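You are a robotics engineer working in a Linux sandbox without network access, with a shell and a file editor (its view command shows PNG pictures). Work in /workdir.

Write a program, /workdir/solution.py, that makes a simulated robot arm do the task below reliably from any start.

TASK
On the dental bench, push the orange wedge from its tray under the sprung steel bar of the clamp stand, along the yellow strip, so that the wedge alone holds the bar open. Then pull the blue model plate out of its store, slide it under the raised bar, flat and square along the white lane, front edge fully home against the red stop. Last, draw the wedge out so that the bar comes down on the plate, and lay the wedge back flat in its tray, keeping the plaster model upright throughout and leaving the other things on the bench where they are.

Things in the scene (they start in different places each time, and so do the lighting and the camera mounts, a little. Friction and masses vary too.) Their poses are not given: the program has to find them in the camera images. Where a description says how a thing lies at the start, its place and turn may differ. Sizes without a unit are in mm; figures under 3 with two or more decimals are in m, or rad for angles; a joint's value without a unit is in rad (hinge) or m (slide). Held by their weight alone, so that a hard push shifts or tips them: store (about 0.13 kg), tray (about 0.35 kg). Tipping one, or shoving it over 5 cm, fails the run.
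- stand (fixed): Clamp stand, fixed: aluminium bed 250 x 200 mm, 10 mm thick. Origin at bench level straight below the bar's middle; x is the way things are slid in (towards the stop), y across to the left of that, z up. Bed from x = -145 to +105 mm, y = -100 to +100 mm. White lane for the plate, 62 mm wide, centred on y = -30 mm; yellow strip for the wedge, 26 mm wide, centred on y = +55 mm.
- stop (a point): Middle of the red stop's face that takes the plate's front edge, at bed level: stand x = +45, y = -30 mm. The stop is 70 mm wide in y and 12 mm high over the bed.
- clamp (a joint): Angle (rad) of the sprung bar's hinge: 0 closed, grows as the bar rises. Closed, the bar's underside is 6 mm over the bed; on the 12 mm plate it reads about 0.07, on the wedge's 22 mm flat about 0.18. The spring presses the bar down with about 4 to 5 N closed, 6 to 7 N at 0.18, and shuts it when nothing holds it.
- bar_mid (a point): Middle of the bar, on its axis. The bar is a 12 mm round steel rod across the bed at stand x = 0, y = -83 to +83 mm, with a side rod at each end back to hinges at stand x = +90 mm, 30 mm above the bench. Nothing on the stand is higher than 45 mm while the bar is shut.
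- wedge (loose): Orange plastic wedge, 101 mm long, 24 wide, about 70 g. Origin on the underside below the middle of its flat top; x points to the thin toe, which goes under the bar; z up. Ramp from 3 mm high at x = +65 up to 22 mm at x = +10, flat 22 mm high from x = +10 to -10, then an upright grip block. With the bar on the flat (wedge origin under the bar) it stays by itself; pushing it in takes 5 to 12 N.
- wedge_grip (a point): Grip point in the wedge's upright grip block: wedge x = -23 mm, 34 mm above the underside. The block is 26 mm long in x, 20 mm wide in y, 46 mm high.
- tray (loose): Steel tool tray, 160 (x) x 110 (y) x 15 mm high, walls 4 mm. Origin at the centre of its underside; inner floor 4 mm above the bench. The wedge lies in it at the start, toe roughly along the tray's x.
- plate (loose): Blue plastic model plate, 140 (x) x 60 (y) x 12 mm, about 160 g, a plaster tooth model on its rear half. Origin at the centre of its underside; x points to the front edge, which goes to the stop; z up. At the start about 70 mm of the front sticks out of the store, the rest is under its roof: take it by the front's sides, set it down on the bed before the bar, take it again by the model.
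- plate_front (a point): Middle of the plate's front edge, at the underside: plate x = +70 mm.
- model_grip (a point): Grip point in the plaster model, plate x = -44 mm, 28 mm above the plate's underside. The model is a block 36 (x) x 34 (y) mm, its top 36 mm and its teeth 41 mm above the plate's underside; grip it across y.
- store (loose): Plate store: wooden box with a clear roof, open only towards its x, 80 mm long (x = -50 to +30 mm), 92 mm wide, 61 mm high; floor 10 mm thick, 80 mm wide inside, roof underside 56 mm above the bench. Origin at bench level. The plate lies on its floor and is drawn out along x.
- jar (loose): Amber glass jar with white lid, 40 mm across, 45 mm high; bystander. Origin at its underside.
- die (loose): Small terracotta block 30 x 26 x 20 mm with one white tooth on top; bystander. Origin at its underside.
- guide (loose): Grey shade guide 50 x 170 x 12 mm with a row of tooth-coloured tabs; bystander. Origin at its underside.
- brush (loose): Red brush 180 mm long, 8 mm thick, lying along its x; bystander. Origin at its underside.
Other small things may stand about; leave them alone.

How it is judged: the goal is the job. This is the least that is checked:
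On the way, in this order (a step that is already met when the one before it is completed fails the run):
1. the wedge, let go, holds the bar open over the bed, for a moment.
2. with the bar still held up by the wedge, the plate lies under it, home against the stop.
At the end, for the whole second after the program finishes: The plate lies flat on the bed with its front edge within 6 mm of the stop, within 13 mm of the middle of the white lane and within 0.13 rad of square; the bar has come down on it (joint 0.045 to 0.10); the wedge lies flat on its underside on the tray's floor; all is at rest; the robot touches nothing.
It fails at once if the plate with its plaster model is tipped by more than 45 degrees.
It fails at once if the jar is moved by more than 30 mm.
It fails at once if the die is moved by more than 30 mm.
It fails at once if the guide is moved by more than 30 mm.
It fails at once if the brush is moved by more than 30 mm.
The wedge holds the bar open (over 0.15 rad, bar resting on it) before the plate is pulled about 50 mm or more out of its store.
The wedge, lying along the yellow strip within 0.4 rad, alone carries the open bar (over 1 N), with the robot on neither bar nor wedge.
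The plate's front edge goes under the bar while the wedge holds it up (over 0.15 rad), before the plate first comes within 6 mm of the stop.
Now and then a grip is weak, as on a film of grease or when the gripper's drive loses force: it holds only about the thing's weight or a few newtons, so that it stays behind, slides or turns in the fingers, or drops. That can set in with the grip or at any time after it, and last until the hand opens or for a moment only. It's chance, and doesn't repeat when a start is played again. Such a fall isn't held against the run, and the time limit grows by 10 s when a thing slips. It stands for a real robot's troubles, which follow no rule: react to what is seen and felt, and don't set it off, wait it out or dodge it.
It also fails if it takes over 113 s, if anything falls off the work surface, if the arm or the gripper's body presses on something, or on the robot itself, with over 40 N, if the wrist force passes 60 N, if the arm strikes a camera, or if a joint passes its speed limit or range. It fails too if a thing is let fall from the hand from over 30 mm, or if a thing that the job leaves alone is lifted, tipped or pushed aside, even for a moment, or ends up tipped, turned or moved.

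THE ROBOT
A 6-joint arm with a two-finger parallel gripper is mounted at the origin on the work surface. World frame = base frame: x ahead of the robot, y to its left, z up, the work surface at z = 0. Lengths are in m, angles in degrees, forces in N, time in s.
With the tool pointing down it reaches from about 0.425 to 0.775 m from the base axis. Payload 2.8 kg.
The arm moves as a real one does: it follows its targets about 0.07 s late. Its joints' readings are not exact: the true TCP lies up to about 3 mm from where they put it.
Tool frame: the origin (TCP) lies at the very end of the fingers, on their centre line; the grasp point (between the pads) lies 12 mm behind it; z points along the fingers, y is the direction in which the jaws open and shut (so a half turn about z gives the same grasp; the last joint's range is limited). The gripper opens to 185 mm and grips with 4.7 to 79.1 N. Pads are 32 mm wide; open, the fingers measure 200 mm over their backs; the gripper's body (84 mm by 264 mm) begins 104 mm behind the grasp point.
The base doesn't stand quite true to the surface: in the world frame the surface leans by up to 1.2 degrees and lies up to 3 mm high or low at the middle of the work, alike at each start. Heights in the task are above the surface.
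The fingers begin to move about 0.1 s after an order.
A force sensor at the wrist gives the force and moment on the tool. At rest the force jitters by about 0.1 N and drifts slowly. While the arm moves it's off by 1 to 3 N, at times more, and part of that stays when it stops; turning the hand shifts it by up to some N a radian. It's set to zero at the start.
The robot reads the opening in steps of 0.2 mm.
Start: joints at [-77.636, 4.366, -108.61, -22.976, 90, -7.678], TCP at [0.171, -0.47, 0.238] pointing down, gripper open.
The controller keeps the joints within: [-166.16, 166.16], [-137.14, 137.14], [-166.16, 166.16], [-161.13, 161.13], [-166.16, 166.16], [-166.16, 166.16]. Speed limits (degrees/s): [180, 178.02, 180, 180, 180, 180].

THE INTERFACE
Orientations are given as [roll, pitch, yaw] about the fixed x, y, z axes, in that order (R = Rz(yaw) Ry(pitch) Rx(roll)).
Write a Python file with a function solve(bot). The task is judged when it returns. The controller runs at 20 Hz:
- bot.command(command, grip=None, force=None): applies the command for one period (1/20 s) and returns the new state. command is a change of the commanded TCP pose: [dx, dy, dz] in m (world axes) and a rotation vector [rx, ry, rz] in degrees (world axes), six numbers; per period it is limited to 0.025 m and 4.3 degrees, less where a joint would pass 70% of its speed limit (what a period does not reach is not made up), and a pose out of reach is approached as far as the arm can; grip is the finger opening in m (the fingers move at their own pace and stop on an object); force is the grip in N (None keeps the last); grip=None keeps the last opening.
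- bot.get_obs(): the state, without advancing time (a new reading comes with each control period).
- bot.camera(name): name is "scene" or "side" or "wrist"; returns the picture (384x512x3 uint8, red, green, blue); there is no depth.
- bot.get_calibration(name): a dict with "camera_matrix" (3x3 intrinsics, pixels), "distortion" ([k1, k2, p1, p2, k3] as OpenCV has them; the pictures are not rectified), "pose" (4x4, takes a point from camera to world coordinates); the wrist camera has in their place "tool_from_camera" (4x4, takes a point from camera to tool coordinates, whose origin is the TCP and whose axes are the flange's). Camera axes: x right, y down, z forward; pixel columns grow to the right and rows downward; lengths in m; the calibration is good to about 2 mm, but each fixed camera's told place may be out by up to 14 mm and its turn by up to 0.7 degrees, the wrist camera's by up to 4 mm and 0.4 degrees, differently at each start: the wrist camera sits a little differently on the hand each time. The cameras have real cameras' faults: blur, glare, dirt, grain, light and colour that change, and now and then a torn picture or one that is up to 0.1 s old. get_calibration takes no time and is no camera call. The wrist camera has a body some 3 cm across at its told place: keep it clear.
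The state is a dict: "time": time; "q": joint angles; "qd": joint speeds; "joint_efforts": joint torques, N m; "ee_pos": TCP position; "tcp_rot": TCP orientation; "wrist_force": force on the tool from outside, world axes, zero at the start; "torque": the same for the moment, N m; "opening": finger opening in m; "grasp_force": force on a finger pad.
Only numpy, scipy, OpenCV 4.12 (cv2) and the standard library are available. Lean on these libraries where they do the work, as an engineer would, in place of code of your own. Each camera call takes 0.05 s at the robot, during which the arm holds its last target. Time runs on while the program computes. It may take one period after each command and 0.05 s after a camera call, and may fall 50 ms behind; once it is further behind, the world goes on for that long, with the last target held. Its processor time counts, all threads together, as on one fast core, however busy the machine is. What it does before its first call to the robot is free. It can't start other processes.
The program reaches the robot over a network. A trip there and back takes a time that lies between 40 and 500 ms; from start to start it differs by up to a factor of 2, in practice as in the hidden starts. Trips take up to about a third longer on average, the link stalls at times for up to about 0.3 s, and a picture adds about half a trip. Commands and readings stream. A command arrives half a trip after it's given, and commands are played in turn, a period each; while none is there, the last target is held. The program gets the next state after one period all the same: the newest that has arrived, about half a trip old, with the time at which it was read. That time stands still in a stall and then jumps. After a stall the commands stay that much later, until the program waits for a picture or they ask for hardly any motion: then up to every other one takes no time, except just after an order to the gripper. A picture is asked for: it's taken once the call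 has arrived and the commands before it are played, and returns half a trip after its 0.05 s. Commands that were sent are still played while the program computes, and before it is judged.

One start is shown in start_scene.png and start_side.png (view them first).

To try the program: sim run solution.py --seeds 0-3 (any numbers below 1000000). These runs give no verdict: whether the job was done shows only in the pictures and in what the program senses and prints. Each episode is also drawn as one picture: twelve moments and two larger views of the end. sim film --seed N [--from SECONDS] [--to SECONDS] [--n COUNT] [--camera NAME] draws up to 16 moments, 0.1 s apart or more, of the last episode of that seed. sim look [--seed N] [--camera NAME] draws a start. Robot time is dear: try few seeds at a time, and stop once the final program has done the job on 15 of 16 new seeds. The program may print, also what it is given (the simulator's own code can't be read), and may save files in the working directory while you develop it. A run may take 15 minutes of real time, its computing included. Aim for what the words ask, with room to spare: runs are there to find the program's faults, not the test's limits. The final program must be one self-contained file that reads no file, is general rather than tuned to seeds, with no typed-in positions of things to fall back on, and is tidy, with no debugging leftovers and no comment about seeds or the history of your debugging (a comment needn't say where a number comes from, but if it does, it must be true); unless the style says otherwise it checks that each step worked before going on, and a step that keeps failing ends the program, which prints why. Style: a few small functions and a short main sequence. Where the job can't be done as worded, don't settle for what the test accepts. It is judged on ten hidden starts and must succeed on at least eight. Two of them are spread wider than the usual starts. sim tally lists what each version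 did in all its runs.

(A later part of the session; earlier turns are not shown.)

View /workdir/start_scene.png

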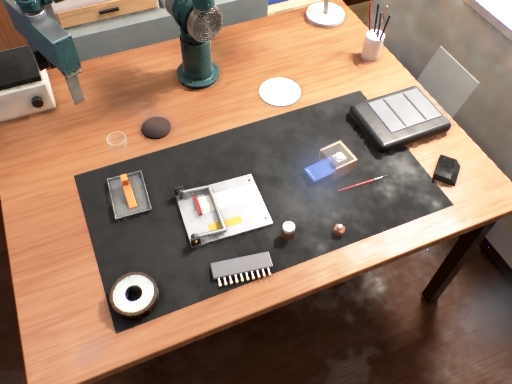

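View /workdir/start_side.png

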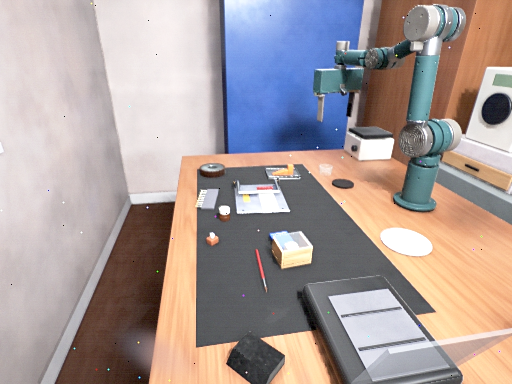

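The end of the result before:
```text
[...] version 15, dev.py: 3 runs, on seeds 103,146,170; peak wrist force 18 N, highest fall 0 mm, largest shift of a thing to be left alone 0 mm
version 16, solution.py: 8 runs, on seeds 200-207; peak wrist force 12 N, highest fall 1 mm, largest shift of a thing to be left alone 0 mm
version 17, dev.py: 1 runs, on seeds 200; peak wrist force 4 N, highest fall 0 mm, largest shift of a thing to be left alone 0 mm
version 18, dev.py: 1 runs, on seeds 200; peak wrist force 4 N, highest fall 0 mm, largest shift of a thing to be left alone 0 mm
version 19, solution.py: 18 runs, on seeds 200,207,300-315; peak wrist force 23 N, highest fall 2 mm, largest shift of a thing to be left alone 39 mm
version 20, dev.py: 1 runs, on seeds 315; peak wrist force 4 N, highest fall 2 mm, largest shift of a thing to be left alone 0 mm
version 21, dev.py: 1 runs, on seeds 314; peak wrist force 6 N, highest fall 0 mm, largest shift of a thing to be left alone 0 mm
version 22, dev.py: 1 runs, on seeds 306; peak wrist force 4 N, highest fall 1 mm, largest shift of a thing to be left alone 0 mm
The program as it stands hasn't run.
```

```bash
cd /workdir && sed -n 310,466p solution.py
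```

```bash
cd /workdir && sim run solution.py --seeds 400-407
```

```text
    def tool(self):
        return inv(self.origin) @ frame(*self.state("ee_pos") / MM, *self.state("tcp_rot")[::-1])

    def goal(self):
        return inv(self.origin) @ self.target

    def wrist_turn(self, pose):
        """The last joint's angle at a tool pose, up to its sign."""
        x, y, _, yaw = numbers(self.origin @ pose)[:4]
        return wrap(yaw - np.degrees(np.arctan2(y, x)))

    def reaches(self, pose):
        return .3 < norm((self.origin @ pose @ frame(z=-320))[:2, 3]) < .79

    def reachable(self, pose):
        """The tool pose, or its half turn if the last joint would near its limit."""
        if not self.reaches(pose):
            raise Failure("the wrist would have to go out of the arm's reach")
        return pose if abs(self.wrist_turn(pose)) < 160 else pose @ frame(yaw=180)

    def wait(self, seconds, **gripper):
        for _ in range(round(seconds / TICK)):
            self.bot.command(np.zeros(6), **gripper)

    def step(self, target, **gripper):
        turn = Rotation.from_matrix(target[:3, :3] @ self.target[:3, :3].T).as_rotvec(degrees=True)
        self.bot.command(np.r_[target[:3, 3] - self.target[:3, 3], turn], **gripper)
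        self.target = target

    def move(self, pose, accel=FAST, opening=None, limit=25):
        """Smooth straight move. Stops if the held thing is lost or the force passes `limit` N."""
        start = numbers(self.target @ DOWN)
        change = numbers(self.origin @ pose @ DOWN) - start
        twist = self.wrist_turn(pose) - self.wrist_turn(self.goal())
        change[3] = twist + wrap(change[3] - twist)
        way, turn = norm(change[:3]) * MM, abs(change[3]) + 1.5 * norm(change[4:])
        sweep = 2 * max(way, turn / 250) / accel
        cruise = max(np.sqrt(sweep), way / .42, turn / 80, abs(twist) / 95, .1)
        speed = np.convolve(np.ones(int(np.ceil(cruise / TICK))), np.hanning(round(sweep / cruise / TICK) + 3)[1:-1])
        limit = max(limit, norm(self.state("wrist_force")) + 8)
        for share in speed.cumsum() / speed.sum():
            self.step(frame(*start + share * change) @ DOWN, grip=opening and opening * MM)
            if self.width and abs(self.opening() - self.width) > 3:
                raise Upset("it slipped from the fingers")
            if norm(self.state("wrist_force")) > limit:
                raise Upset("the hand met resistance")

    def travel(self, pose, opening):
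        """Moves the empty hand to `pose`, rising first so as to clear everything."""
        height = numbers(self.goal())[2]
        if height < 65:
            self.move(frame(z=75 - height) @ self.goal())
        self.move(pose, opening=opening)

    def carry(self, pose, accel, limit=25):
        """Moves the held thing to `pose`."""
        self.move(pose @ self.held, accel, limit=limit)

    def sink(self, depth):
        """Lowers the hand slowly by `depth` mm, or until something pushes back."""
        rest = self.state("wrist_force")[2]
        for _ in range(int(depth)):
            if self.state("wrist_force")[2] < rest + 4:
                self.step(frame(z=-1) @ self.target)

    def fingers(self, opening, force=None):
        """Orders an opening, waits for the fingers to stop and returns where they did."""
        self.wait(.35, grip=opening * MM, force=force)
        readings = []
        for _ in range(30):
            readings.append((self.state("time"), self.opening()))
            recent = [gap for time, gap in readings if time > readings[-1][0] - .12]
            there = abs(recent[-1] - opening) < 2 or self.state("grasp_force") > 1
            if there and len(recent) < len(readings) and np.ptp(recent) < .5:
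                break
            self.wait(TICK)
        return self.opening()

    def look(self):
        self.wait(.3)
        image, tool = self.bot.camera("wrist"), self.tool()
        if not near(tool, self.goal(), 3, .7):  # the controller cut a command short
            self.target = self.origin @ tool
        return View(image, self.lens, tool @ self.mount, tool, self.opening())


# ---------------------------------------------------------------- finding things

def sightings(overviews, parts, z, yaws, light, cell):
    """Yields rough world poses of a shape lying at height z, likeliest first, erasing each from the overviews."""
    for _ in range(3):
        pose, _ = max((search(view, parts, middle @ frame(z=z), extent, yaws, light, cell)
                       for view, middle, extent in overviews), key=by_score)
        for view, _, _ in overviews:
            view.erase(parts, pose)
        yield pose
        for view, _, _ in overviews:
            view.erase([Part(box((-130, 130), (-130, 130), (0,)), MAT)], pose)


def survey(robot):
    """Looks over the bench with the scene and wrist cameras; returns the sightings of stand, plate and wedge."""
    lens = robot.bot.get_calibration("scene")
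    overviews = [(View(robot.bot.camera("scene"), lens, lens["pose"]), frame(540), (240, 540))]
    for bearing in -35, 15:
        robot.move(frame(yaw=bearing) @ frame(560, 0, 280) @ DOWN, opening=1)
        view = robot.look()
        view.erase(hand(view.opening), view.tool)
        overviews.append((view, frame(yaw=bearing) @ frame(560), (180, 280)))
    things = [sightings(overviews, STAND, 0, range(0, 360, 12), .5, 8),
              sightings(overviews, STORED_PLATE.parts, 10, range(0, 360, 20), STORED_PLATE.light, 6),
              sightings(overviews, WEDGE.parts, 4, range(-90, 90, 15), WEDGE.light, 5)]
    return [chain([next(poses)], poses) for poses in things]  # the larger things are erased before the smaller


def find_stand(robot, guesses):
    """Measures the stand from above; returns its pose and the view."""
    looks = (140, 50, range(-15, 16, 3)), (200, 120, range(0, 360, 5))
    for guess, (height, extent, yaws) in ((guess, look) for guess in guesses for look in looks):
        robot.travel(robot.reachable(guess @ frame(-40, 0, height) @ DOWN), 185)
        view = robot.look()
        rough, _ = search(view, STAND, guess, (extent, extent), yaws, .5, 4)
        stand, match = refine([view], STAND, rough, [5, 5, 4, 3, .7, .7])
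        if match > .6:
            return stand, view
    raise Failure("cannot find the stand")


def find_camera(robot, stand):
    """Corrects the wrist camera's place from how the fingertips show against the bed; returns the view."""
    for y, height, turn, opening in (0, 60, 0, 130), (0, 50, 25, 110), (30, 60, -25, 90), (-30, 60, 0, 90):
        robot.move(robot.reachable(stand @ frame(-65, y, height, turn) @ DOWN), opening=opening)
        view = robot.look()
        shots = [(view, pads(view.opening), view.cover([], frame()))]
        shift, match = fit(shots, lambda p, _: inv(robot.mount) @ frame(*p), [4, 4, 4])
        if match > .75 and norm(shift) < 10:
            robot.mount = frame(*-shift) @ robot.mount
            return view
    raise Failure("cannot see the fingertips")


def calibrate(robot, guesses):
    """Measures the stand and the camera's turn from three views, and makes the stand the robot's origin."""
    stand, first = find_stand(robot, guesses)
    views = [first, find_camera(robot, stand)]
    robot.move(robot.reachable(stand @ frame(-10, -30, 130, 80) @ DOWN), opening=185)
    views.append(robot.look())
    shots = [(view, STAND, view.cover(hand(view.opening), view.tool, 8)) for view in views]
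    change, match = fit(shots, lambda p, view: inv(view.tool @ frame(*p[6:]) @ robot.mount) @ stand @ frame(*p[:6]),
                        [5, 5, 5, 3, 1, 1, .7, .7, .01, .2, .2, .2], (12, 6, 3))
    if match < .6:
        raise Failure("the views of the stand do not agree")
    robot.mount = frame(*change[6:]) @ robot.mount
    robot.origin = stand @ frame(*change[:6])


def hover(robot, thing, pose, turn=0):
```

```text
seed 400: ran (82.49 s, 5.69 s of it while the program computed)
  peaks (forces smoothed over 0.04 s; joint_speed as a share of its limit): {'wrist_N': 9.59, 'joint_speed': 0.55}
  printed:
    returning the wedge, at 61 s: it has shifted in the fingers
    done: the plate is clamped and the wedge is back in its tray
seed 401: ran (64.88 s, 3.67 s of it while the program computed)
  peaks (forces smoothed over 0.04 s; joint_speed as a share of its limit): {'wrist_N': 8.77, 'joint_speed': 0.56}
  printed:
    done: the plate is clamped and the wedge is back in its tray
seed 402: ran (65.9 s, 2.31 s of it while the program computed)
  peaks (forces smoothed over 0.04 s; joint_speed as a share of its limit): {'wrist_N': 9.59, 'joint_speed': 0.55}
  printed:
    done: the plate is clamped and the wedge is back in its tray
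seed 403: ran (62.73 s, 2.98 s of it while the program computed)
  peaks (forces smoothed over 0.04 s; joint_speed as a share of its limit): {'wrist_N': 10.05, 'joint_speed': 0.53}
  printed:
    done: the plate is clamped and the wedge is back in its tray
seed 404: ran (62.33 s, 2.43 s of it while the program computed)
  peaks (forces smoothed over 0.04 s; joint_speed as a share of its limit): {'wrist_N': 10.51, 'joint_speed': 0.54}
  printed:
    done: the plate is clamped and the wedge is back in its tray
seed 405: ran (65.9 s, 3.26 s of it while the program computed)
  peaks (forces smoothed over 0.04 s; joint_speed as a share of its limit): {'wrist_N': 10.84, 'joint_speed': 0.57}
  printed:
    done: the plate is clamped and the wedge is back in its tray
seed 406: ran (64.87 s, 3.13 s of it while the program computed)
  peaks (forces smoothed over 0.04 s; joint_speed as a share of its limit): {'wrist_N': 10.35, 'joint_speed': 0.54}
  printed:
    done: the plate is clamped and the wedge is back in its tray
seed 407: ran (75.33 s, 2.77 s of it while the program computed)
  peaks (forces smoothed over 0.04 s; joint_speed as a share of its limit): {'wrist_N': 10.18, 'joint_speed': 0.54}
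  printed:
    loading the plate, at 37 s: it has shifted in the fingers
    done: the plate is clamped and the wedge is back in its tray
seed 400 drawn, picture: /workdir/pics/film_76_400.png
seed 401 drawn, picture: /workdir/pics/film_76_401.png
seed 402 drawn, picture: /workdir/pics/film_76_402.png
seed 403 drawn, picture: /workdir/pics/film_76_403.png
seed 404 drawn, picture: /workdir/pics/film_76_404.png
seed 405 drawn, picture: /workdir/pics/film_76_405.png
seed 406 drawn, picture: /workdir/pics/film_76_406.png
seed 407 drawn, picture: /workdir/pics/film_76_407.png
8 run
```

View /workdir/pics/film_76_400.png

View /workdir/pics/film_76_407.png

```bash
cd /workdir && sim tally | tail -3
```

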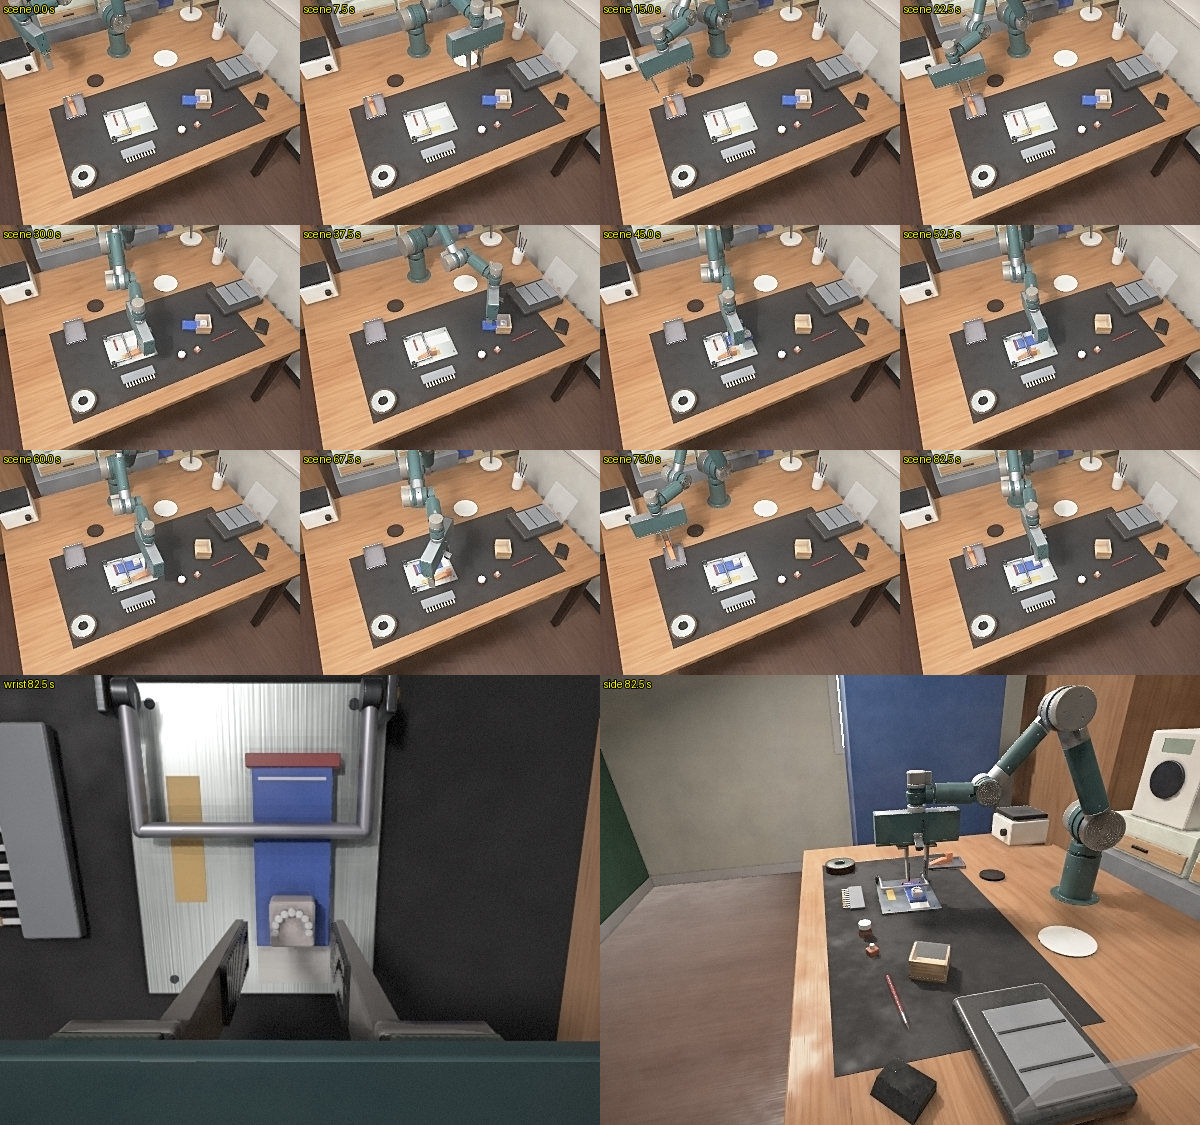

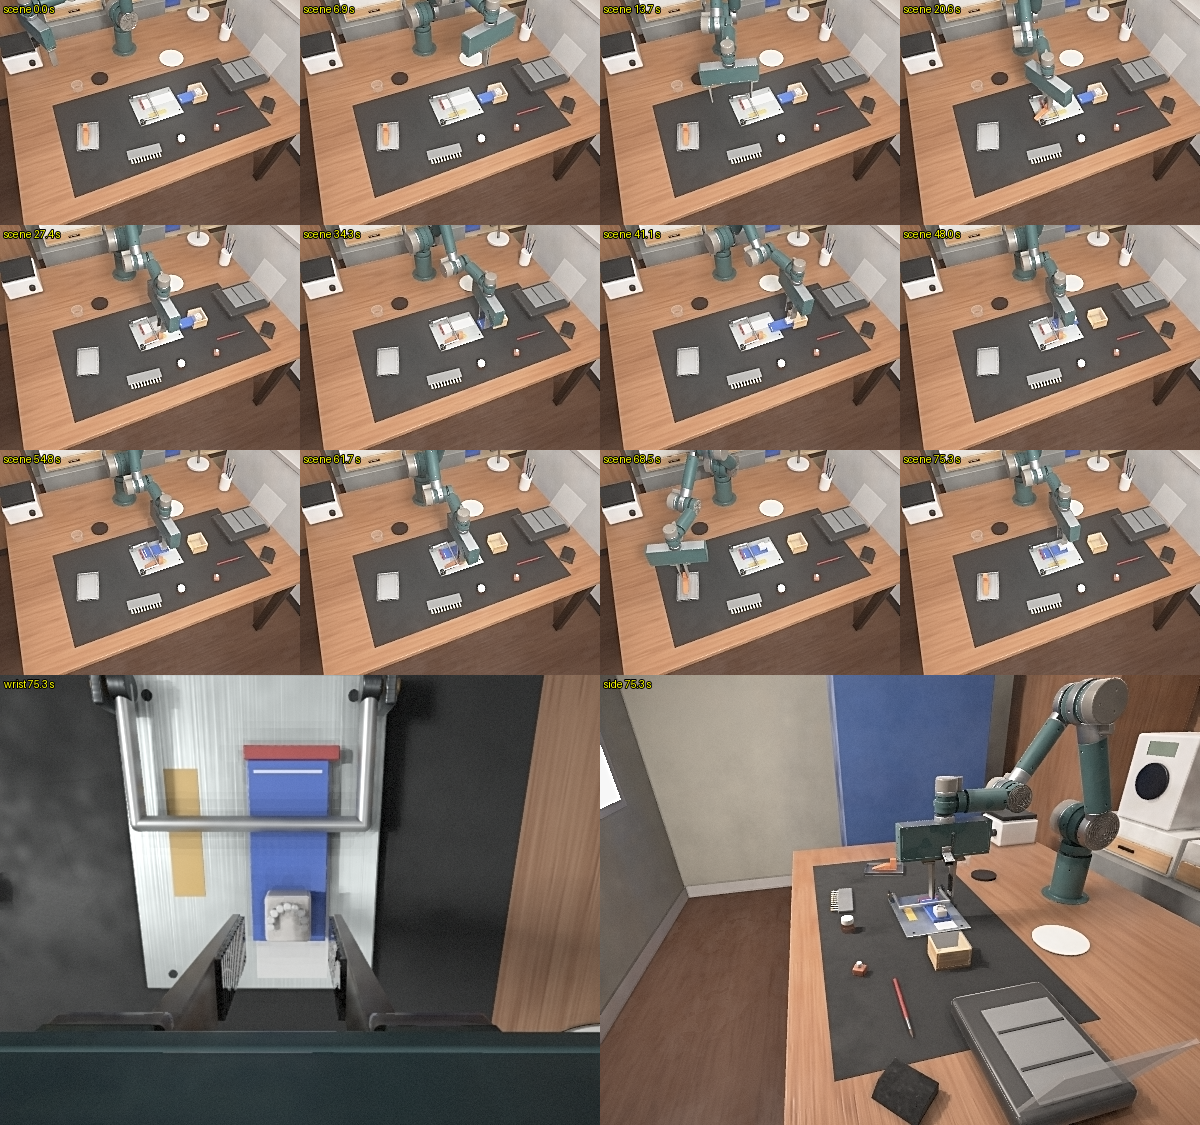

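```text
version 21, dev.py: 1 runs, on seeds 314; peak wrist force 6 N, highest fall 0 mm, largest shift of a thing to be left alone 0 mm
version 22, dev.py: 1 runs, on seeds 306; peak wrist force 4 N, highest fall 1 mm, largest shift of a thing to be left alone 0 mm
version 23, solution.py as it stands: 8 runs, on seeds 400-407; peak wrist force 11 N, highest fall 2 mm, largest shift of a thing to be left alone 0 mm
```

```bash
cd /workdir && sim film --seed 400 --from 56 --to 72 --n 16 --camera wrist; sim film --seed 407 --from 33 --to 42 --n 16 --camera wrist
```

```bash
cd /workdir && sim run solution.py --seeds 408-415; sim tally | tail -2
```

```text
picture: /workdir/pics/part_6_400.png
picture: /workdir/pics/part_7_407.png
```

```text
seed 408: ran (68.68 s, 3.11 s of it while the program computed)
  peaks (forces smoothed over 0.04 s; joint_speed as a share of its limit): {'wrist_N': 10.99, 'joint_speed': 0.54}
  printed:
    done: the plate is clamped and the wedge is back in its tray
seed 409: ran (88.86 s, 2.46 s of it while the program computed)
  peaks (forces smoothed over 0.04 s; joint_speed as a share of its limit): {'wrist_N': 10.13, 'joint_speed': 0.54}
  printed:
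    done: the plate is clamped and the wedge is back in its tray
seed 410: ran (62.6 s, 2.46 s of it while the program computed)
  peaks (forces smoothed over 0.04 s; joint_speed as a share of its limit): {'wrist_N': 9.44, 'joint_speed': 0.55}
  printed:
    done: the plate is clamped and the wedge is back in its tray
seed 411: ran (62.78 s, 2.96 s of it while the program computed)
  peaks (forces smoothed over 0.04 s; joint_speed as a share of its limit): {'wrist_N': 10.2, 'joint_speed': 0.54}
  printed:
    done: the plate is clamped and the wedge is back in its tray
seed 412: ran (66.93 s, 2.98 s of it while the program computed)
  peaks (forces smoothed over 0.04 s; joint_speed as a share of its limit): {'wrist_N': 9.57, 'joint_speed': 0.54}
  printed:
    done: the plate is clamped and the wedge is back in its tray
seed 413: ran (63.8 s, 2.4 s of it while the program computed)
  peaks (forces smoothed over 0.04 s; joint_speed as a share of its limit): {'wrist_N': 10.94, 'joint_speed': 0.56}
  printed:
    done: the plate is clamped and the wedge is back in its tray
seed 414: ran (73.4 s, 3.52 s of it while the program computed)
  peaks (forces smoothed over 0.04 s; joint_speed as a share of its limit): {'wrist_N': 13.0, 'joint_speed': 0.54}
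  printed:
    loading the plate, at 36 s: it has shifted in the fingers
    done: the plate is clamped and the wedge is back in its tray
seed 415: ran (74.23 s, 3.62 s of it while the program computed)
  peaks (forces smoothed over 0.04 s; joint_speed as a share of its limit): {'wrist_N': 10.98, 'joint_speed': 0.54}
  printed:
    wedging the bar, at 21 s: it slipped from the fingers
    done: the plate is clamped and the wedge is back in its tray
seed 408 drawn, picture: /workdir/pics/film_84_408.png
seed 409 drawn, picture: /workdir/pics/film_84_409.png
seed 410 drawn, picture: /workdir/pics/film_84_410.png
seed 411 drawn, picture: /workdir/pics/film_84_411.png
seed 412 drawn, picture: /workdir/pics/film_84_412.png
seed 413 drawn, picture: /workdir/pics/film_84_413.png
seed 414 drawn, picture: /workdir/pics/film_84_414.png
seed 415 drawn, picture: /workdir/pics/film_84_415.png
8 run
version 22, dev.py: 1 runs, on seeds 306; peak wrist force 4 N, highest fall 1 mm, largest shift of a thing to be left alone 0 mm
version 23, solution.py as it stands: 16 runs, on seeds 400-415; peak wrist force 13 N, highest fall 2 mm, largest shift of a thing to be left alone 0 mm
```

```bash
cd /workdir && python3 -c "
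import cv2,numpy as np,glob
for k,seeds in enumerate((range(400,408),range(408,416))):
    t=[]
    for s in seeds:
        im=cv2.imread(sorted(glob.glob(f'pics/film_*_{s}.png'))[-1])
        a=cv2.resize(im[675:1125,:600],(400,300)); b=cv2.resize(im[500:675,920:1200],(480,300),interpolation=cv2.INTER_CUBIC)
        c=np.hstack([a,b]); cv2.putText(c,str(s),(5,290),0,1,(0,255,255),2); t.append(c)
    cv2.imwrite(f'pics/ends{k}.png',np.vstack([np.hstack(t[i:i+2]) for i in range(0,8,2)]))
"; sim film --seed 415 --from 18 --to 26 --n 16 --camera wrist
```

View /workdir/pics/ends0.png

View /workdir/pics/ends1.png

View /workdir/pics/part_6_400.png

View /workdir/pics/part_7_407.png

View /workdir/pics/film_84_409.png

```text
picture: /workdir/pics/part_8_415.png
```

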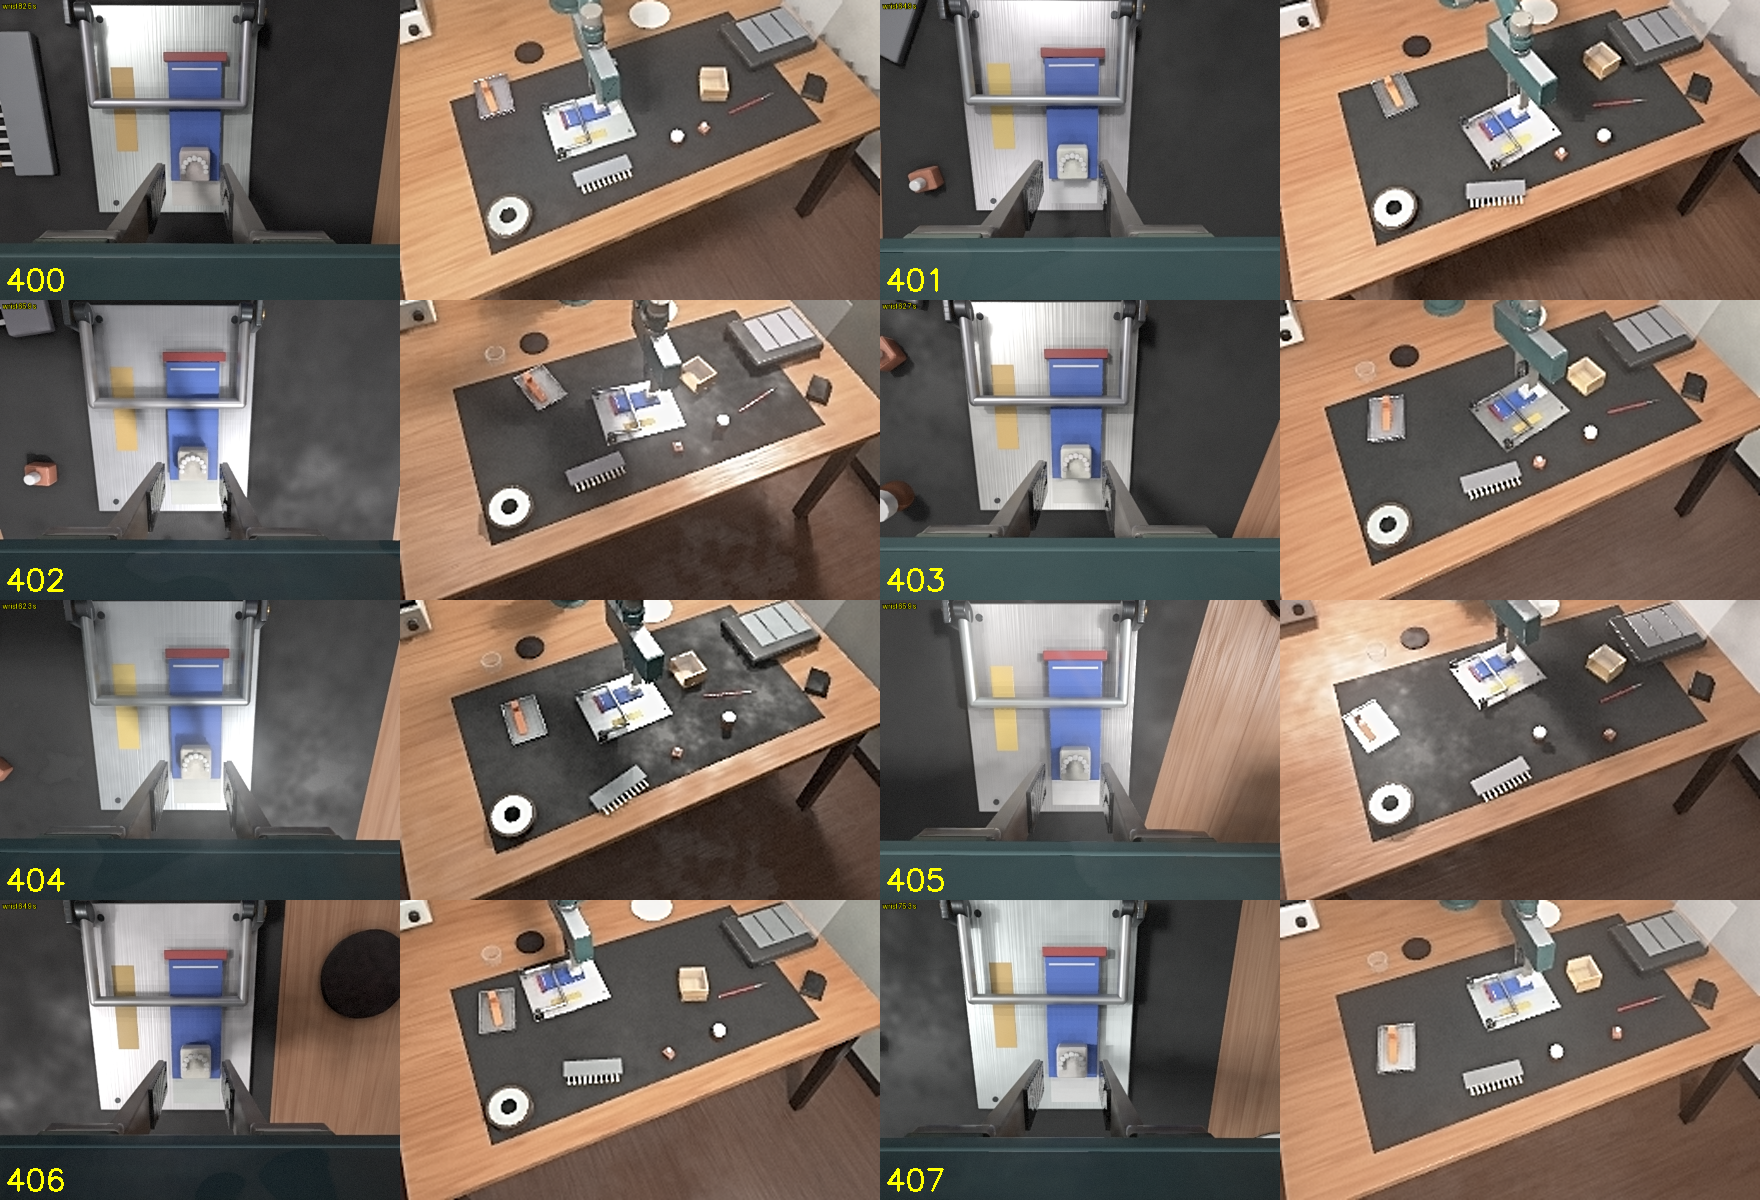

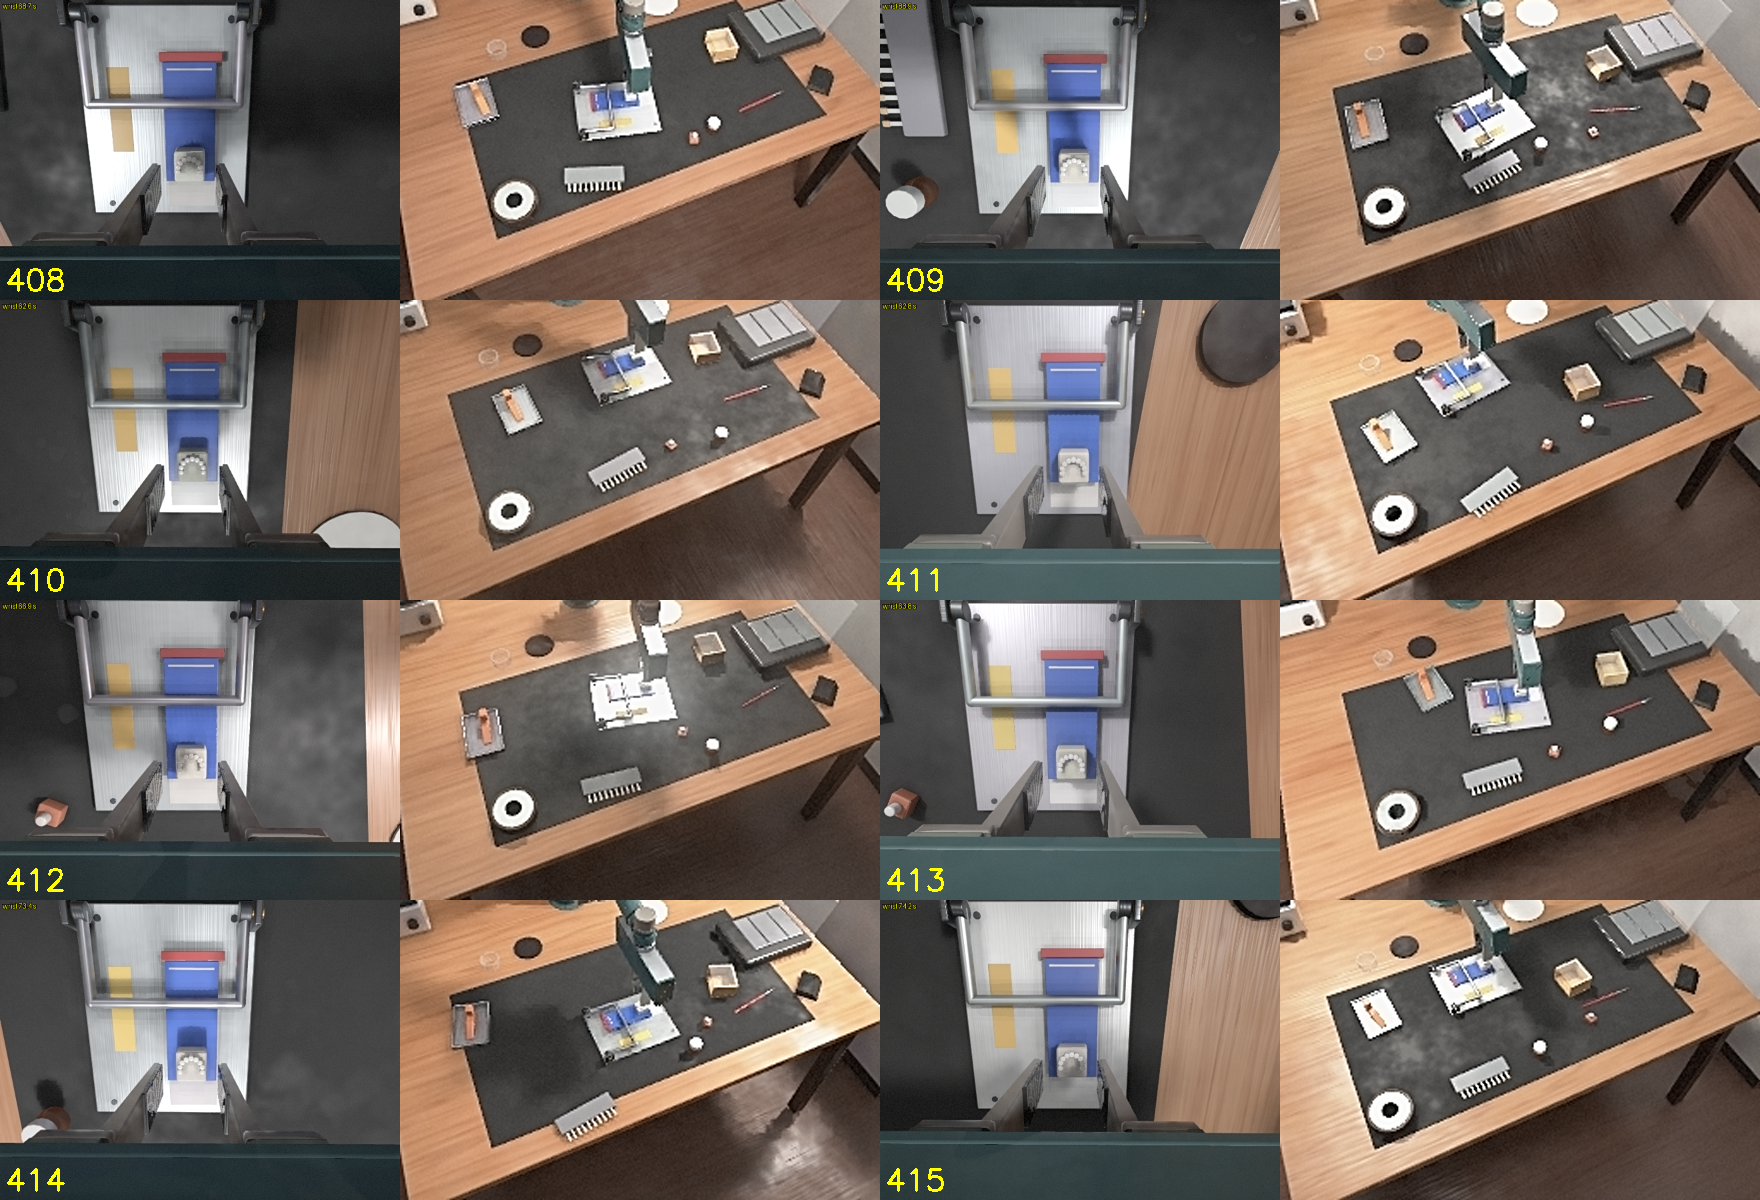

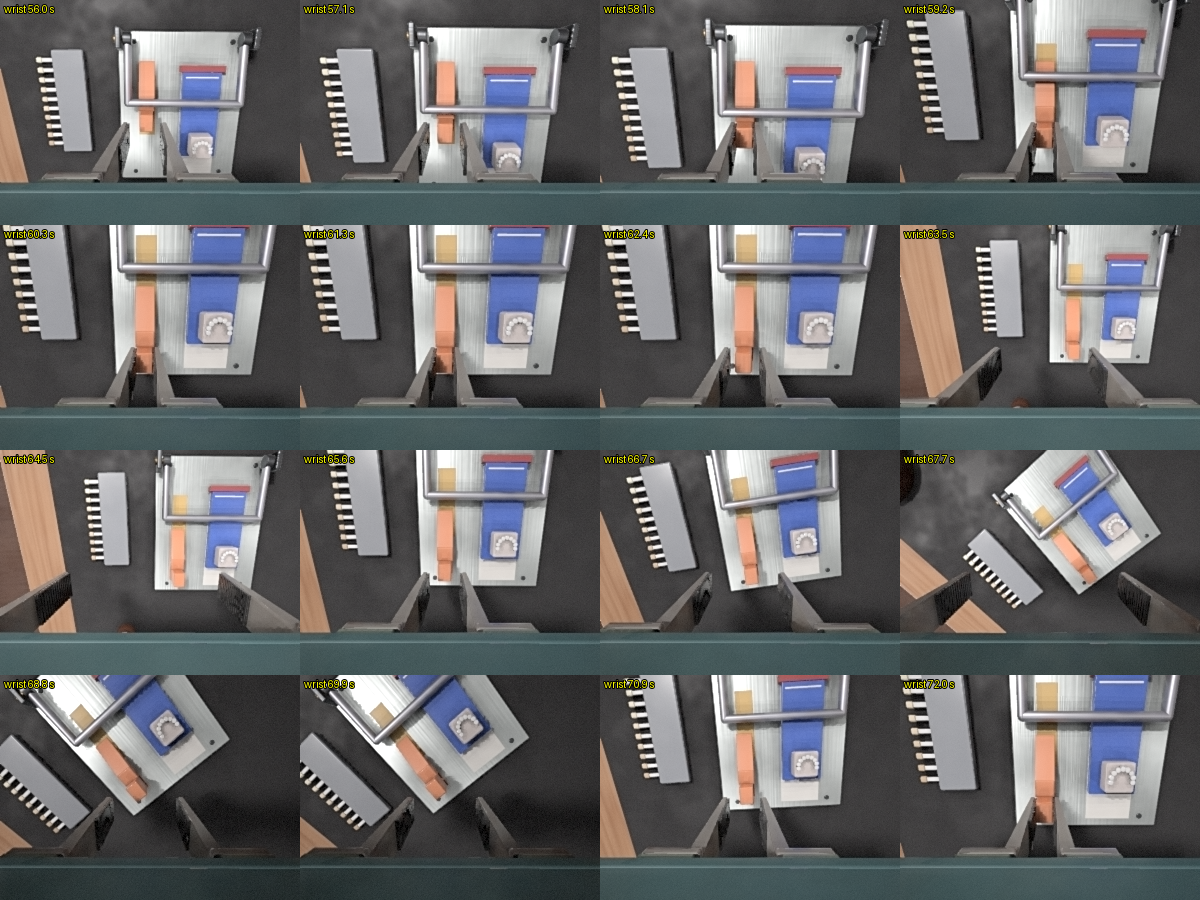

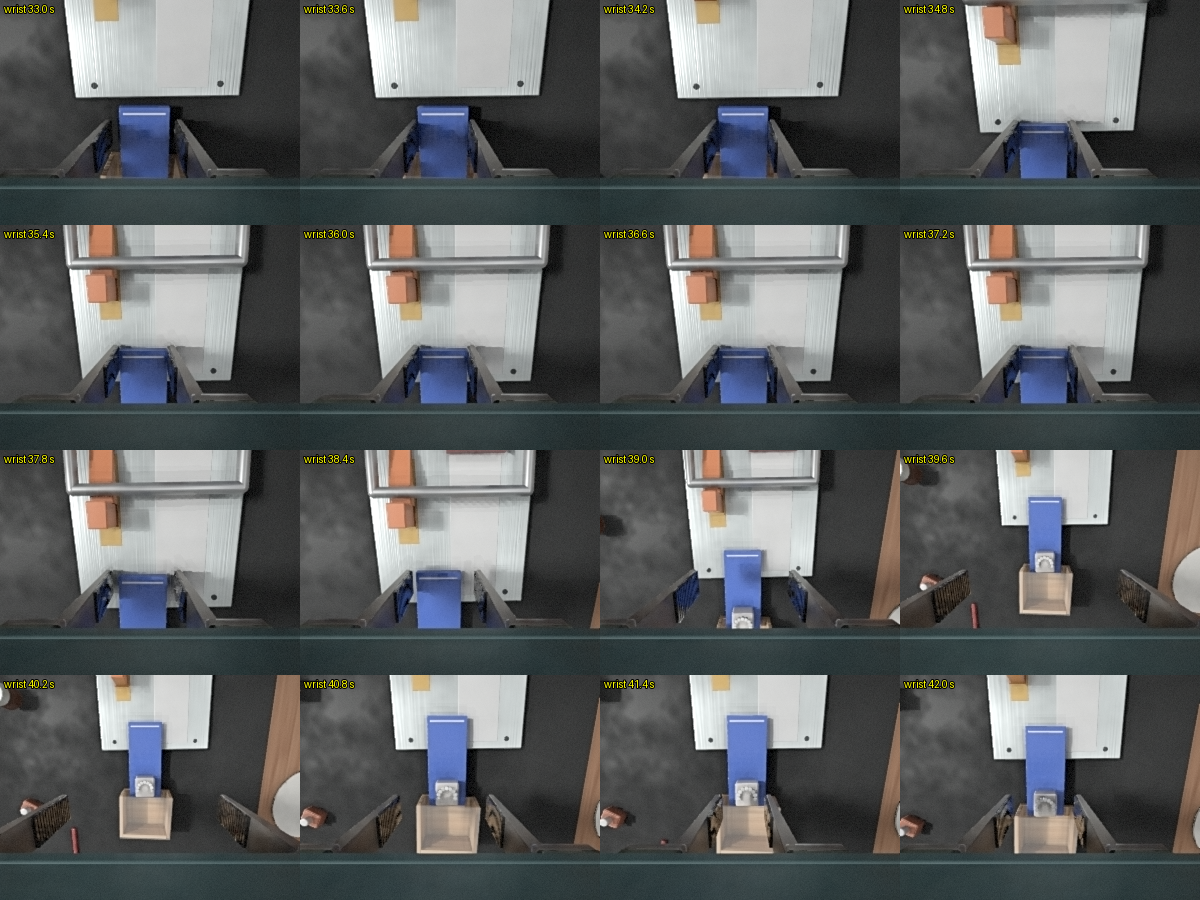

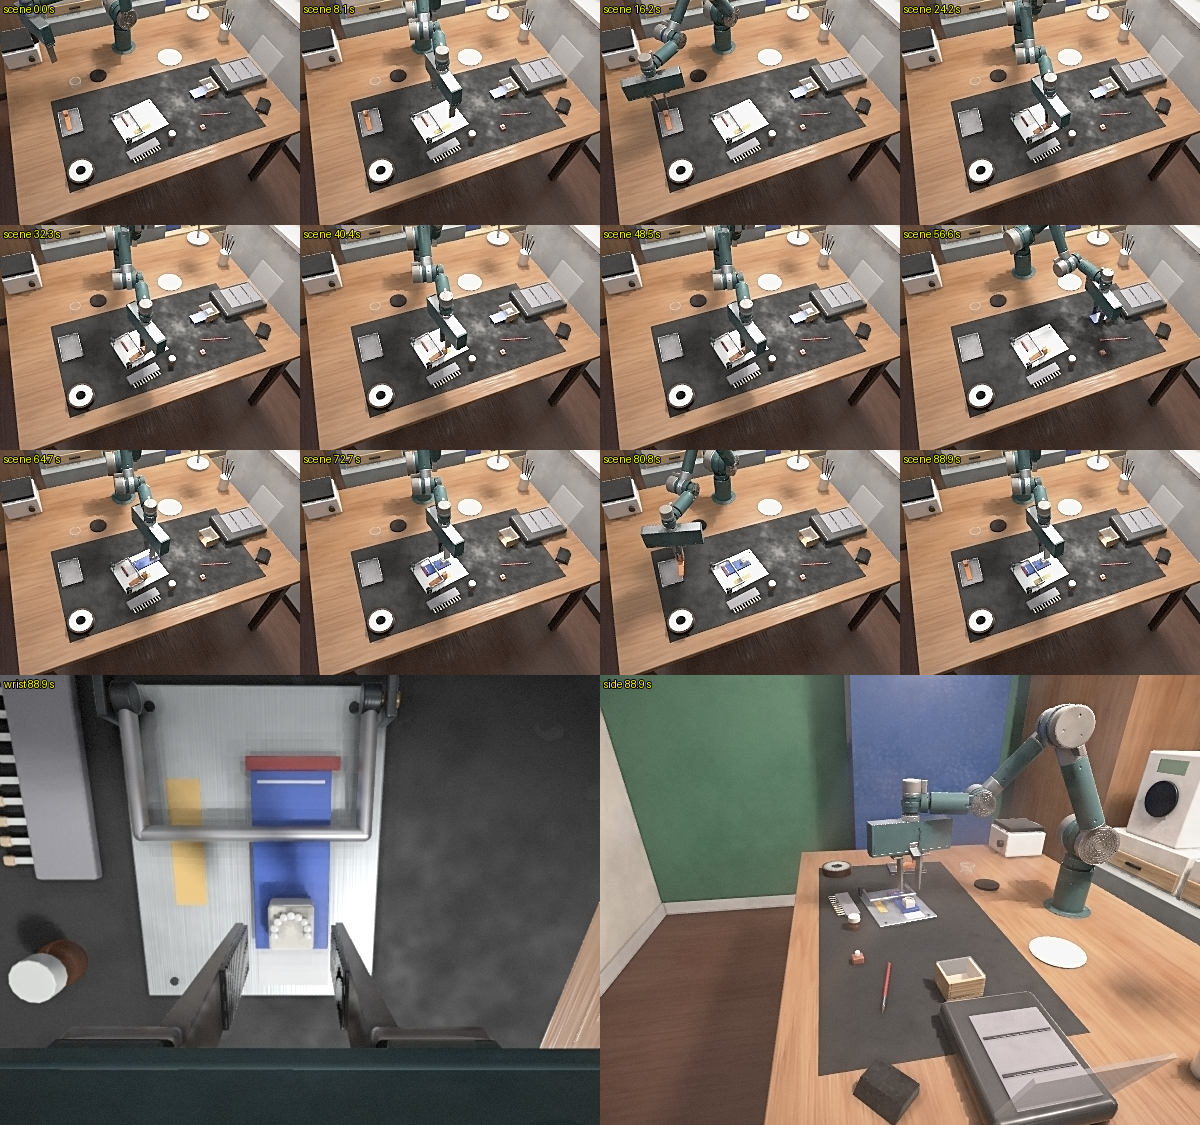

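```bash
cd /workdir && sim film --seed 409 --from 21 --to 51 --n 16 --camera wrist; sim film --seed 414 --from 32 --to 41 --n 16 --camera wrist; cat devwrap.py
```

View /workdir/pics/part_9_409.png

View /workdir/pics/part_8_415.png

View /workdir/pics/part_10_414.png

```text
picture: /workdir/pics/part_9_409.png
picture: /workdir/pics/part_10_414.png

# ---- development wrapper
import pickle, traceback, time as _time
np.set_printoptions(precision=2, suppress=True, linewidth=200)
_LOG = dict(views=[], fits=[], traj=[])
_solve, _refine, _View = solve, refine, View
class _Bot:
    def __init__(s, b): s.b = b
    def __getattr__(s, n): return getattr(s.b, n)
    def command(s, c, **k):
        o = s.b.command(c, **k); _LOG['traj'].append((o, k)); return o
class View(_View):
    def __init__(s, image, lens, *a):
        super().__init__(image, lens, *a); s.n = len(_LOG['views']); _LOG['views'].append((image, lens, *a))
def refine(views, parts, pose, *a, **k):
    r = _refine(views, parts, pose, *a, **k)
    _LOG['fits'].append(([v.n for v in views], [tuple(p) for p in parts], pose, r, _LOG['traj'][-1][0]['time'])); return r
def solve(bot):
    try: _solve(_Bot(bot))
    except Exception: print(traceback.format_exc()[-900:])
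    finally:
        name = f'd/run_{_time.time_ns()%10**11}.pkl'; pickle.dump(_LOG, open(name, 'wb')); print('LOG', name)
def _loud(name):
    f = globals()[name]
    def g(robot, *a, **k):
        r = f(robot, *a, **k)
        print(name, getattr(a[0], 'name', ''), round(robot.state('time'), 1), numbers(r if r is not None else robot.origin), round(_LOG['fits'][-1][3][1], 2), len(_LOG['views'])); return r
    globals()[name] = g
for _n in ('calibrate', 'locate', 'check'): _loud(_n)
```

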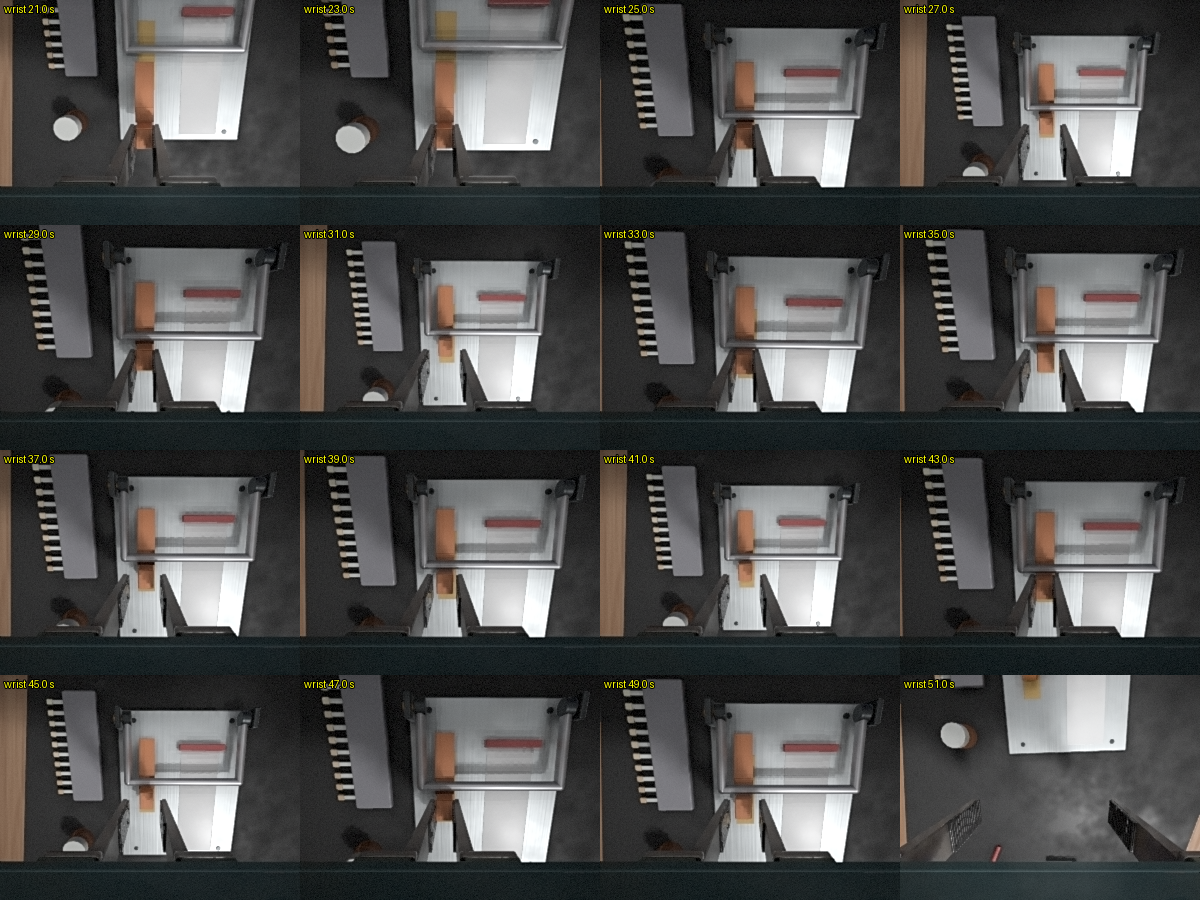

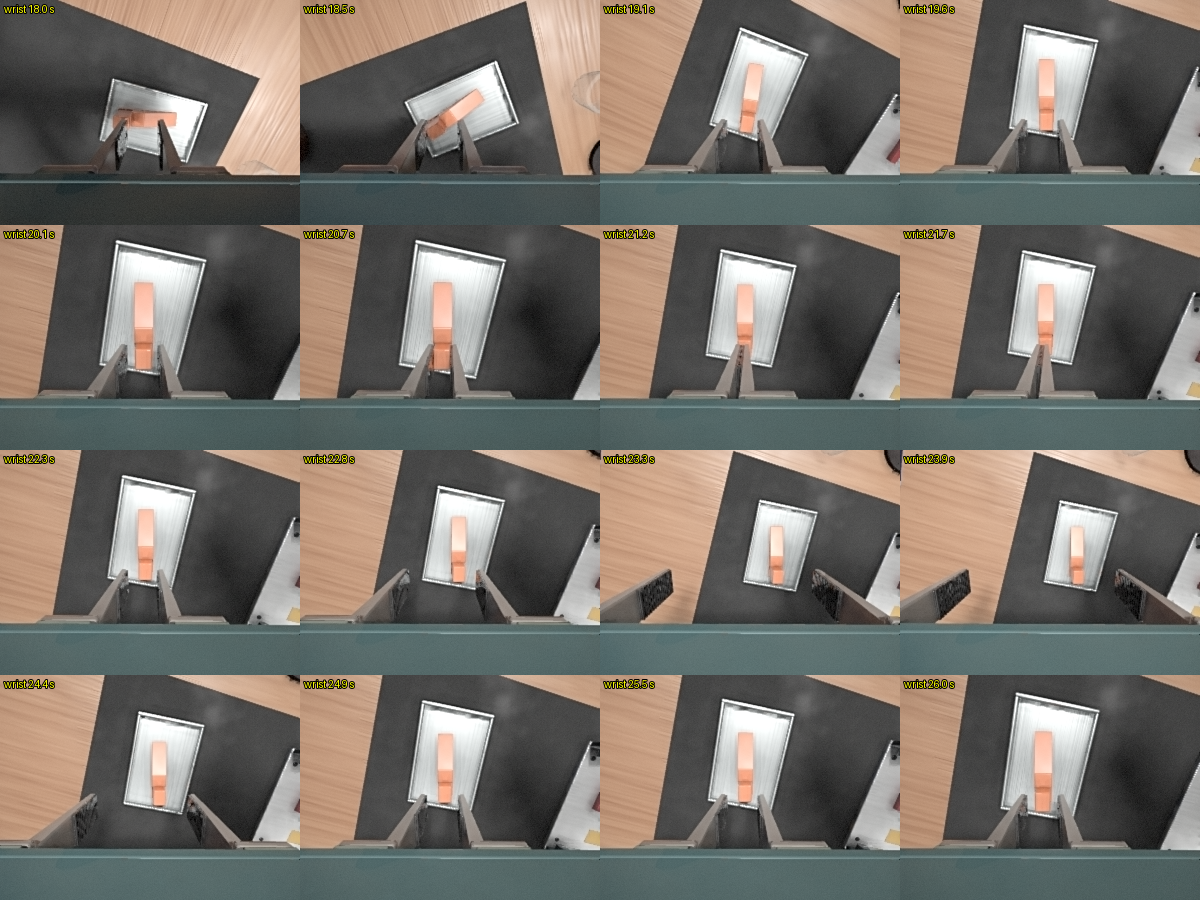

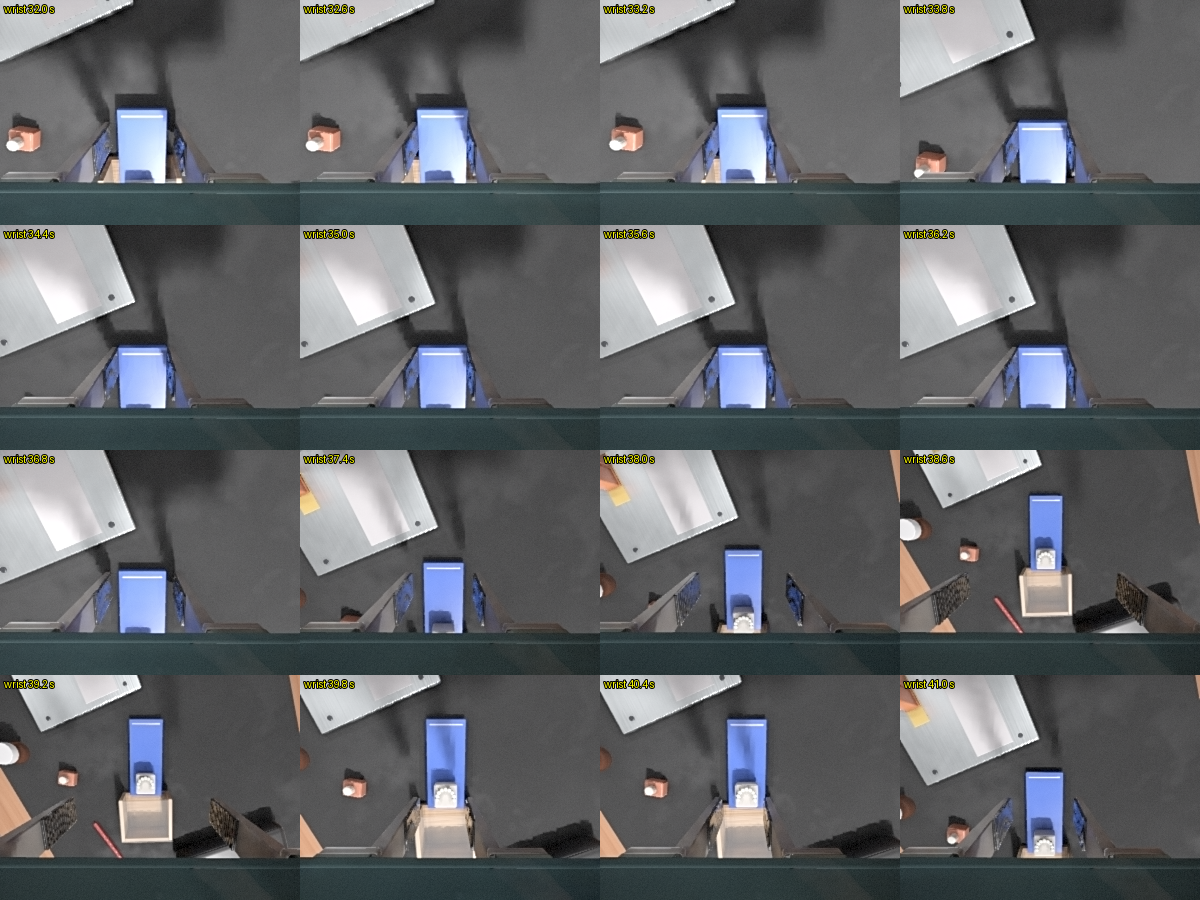

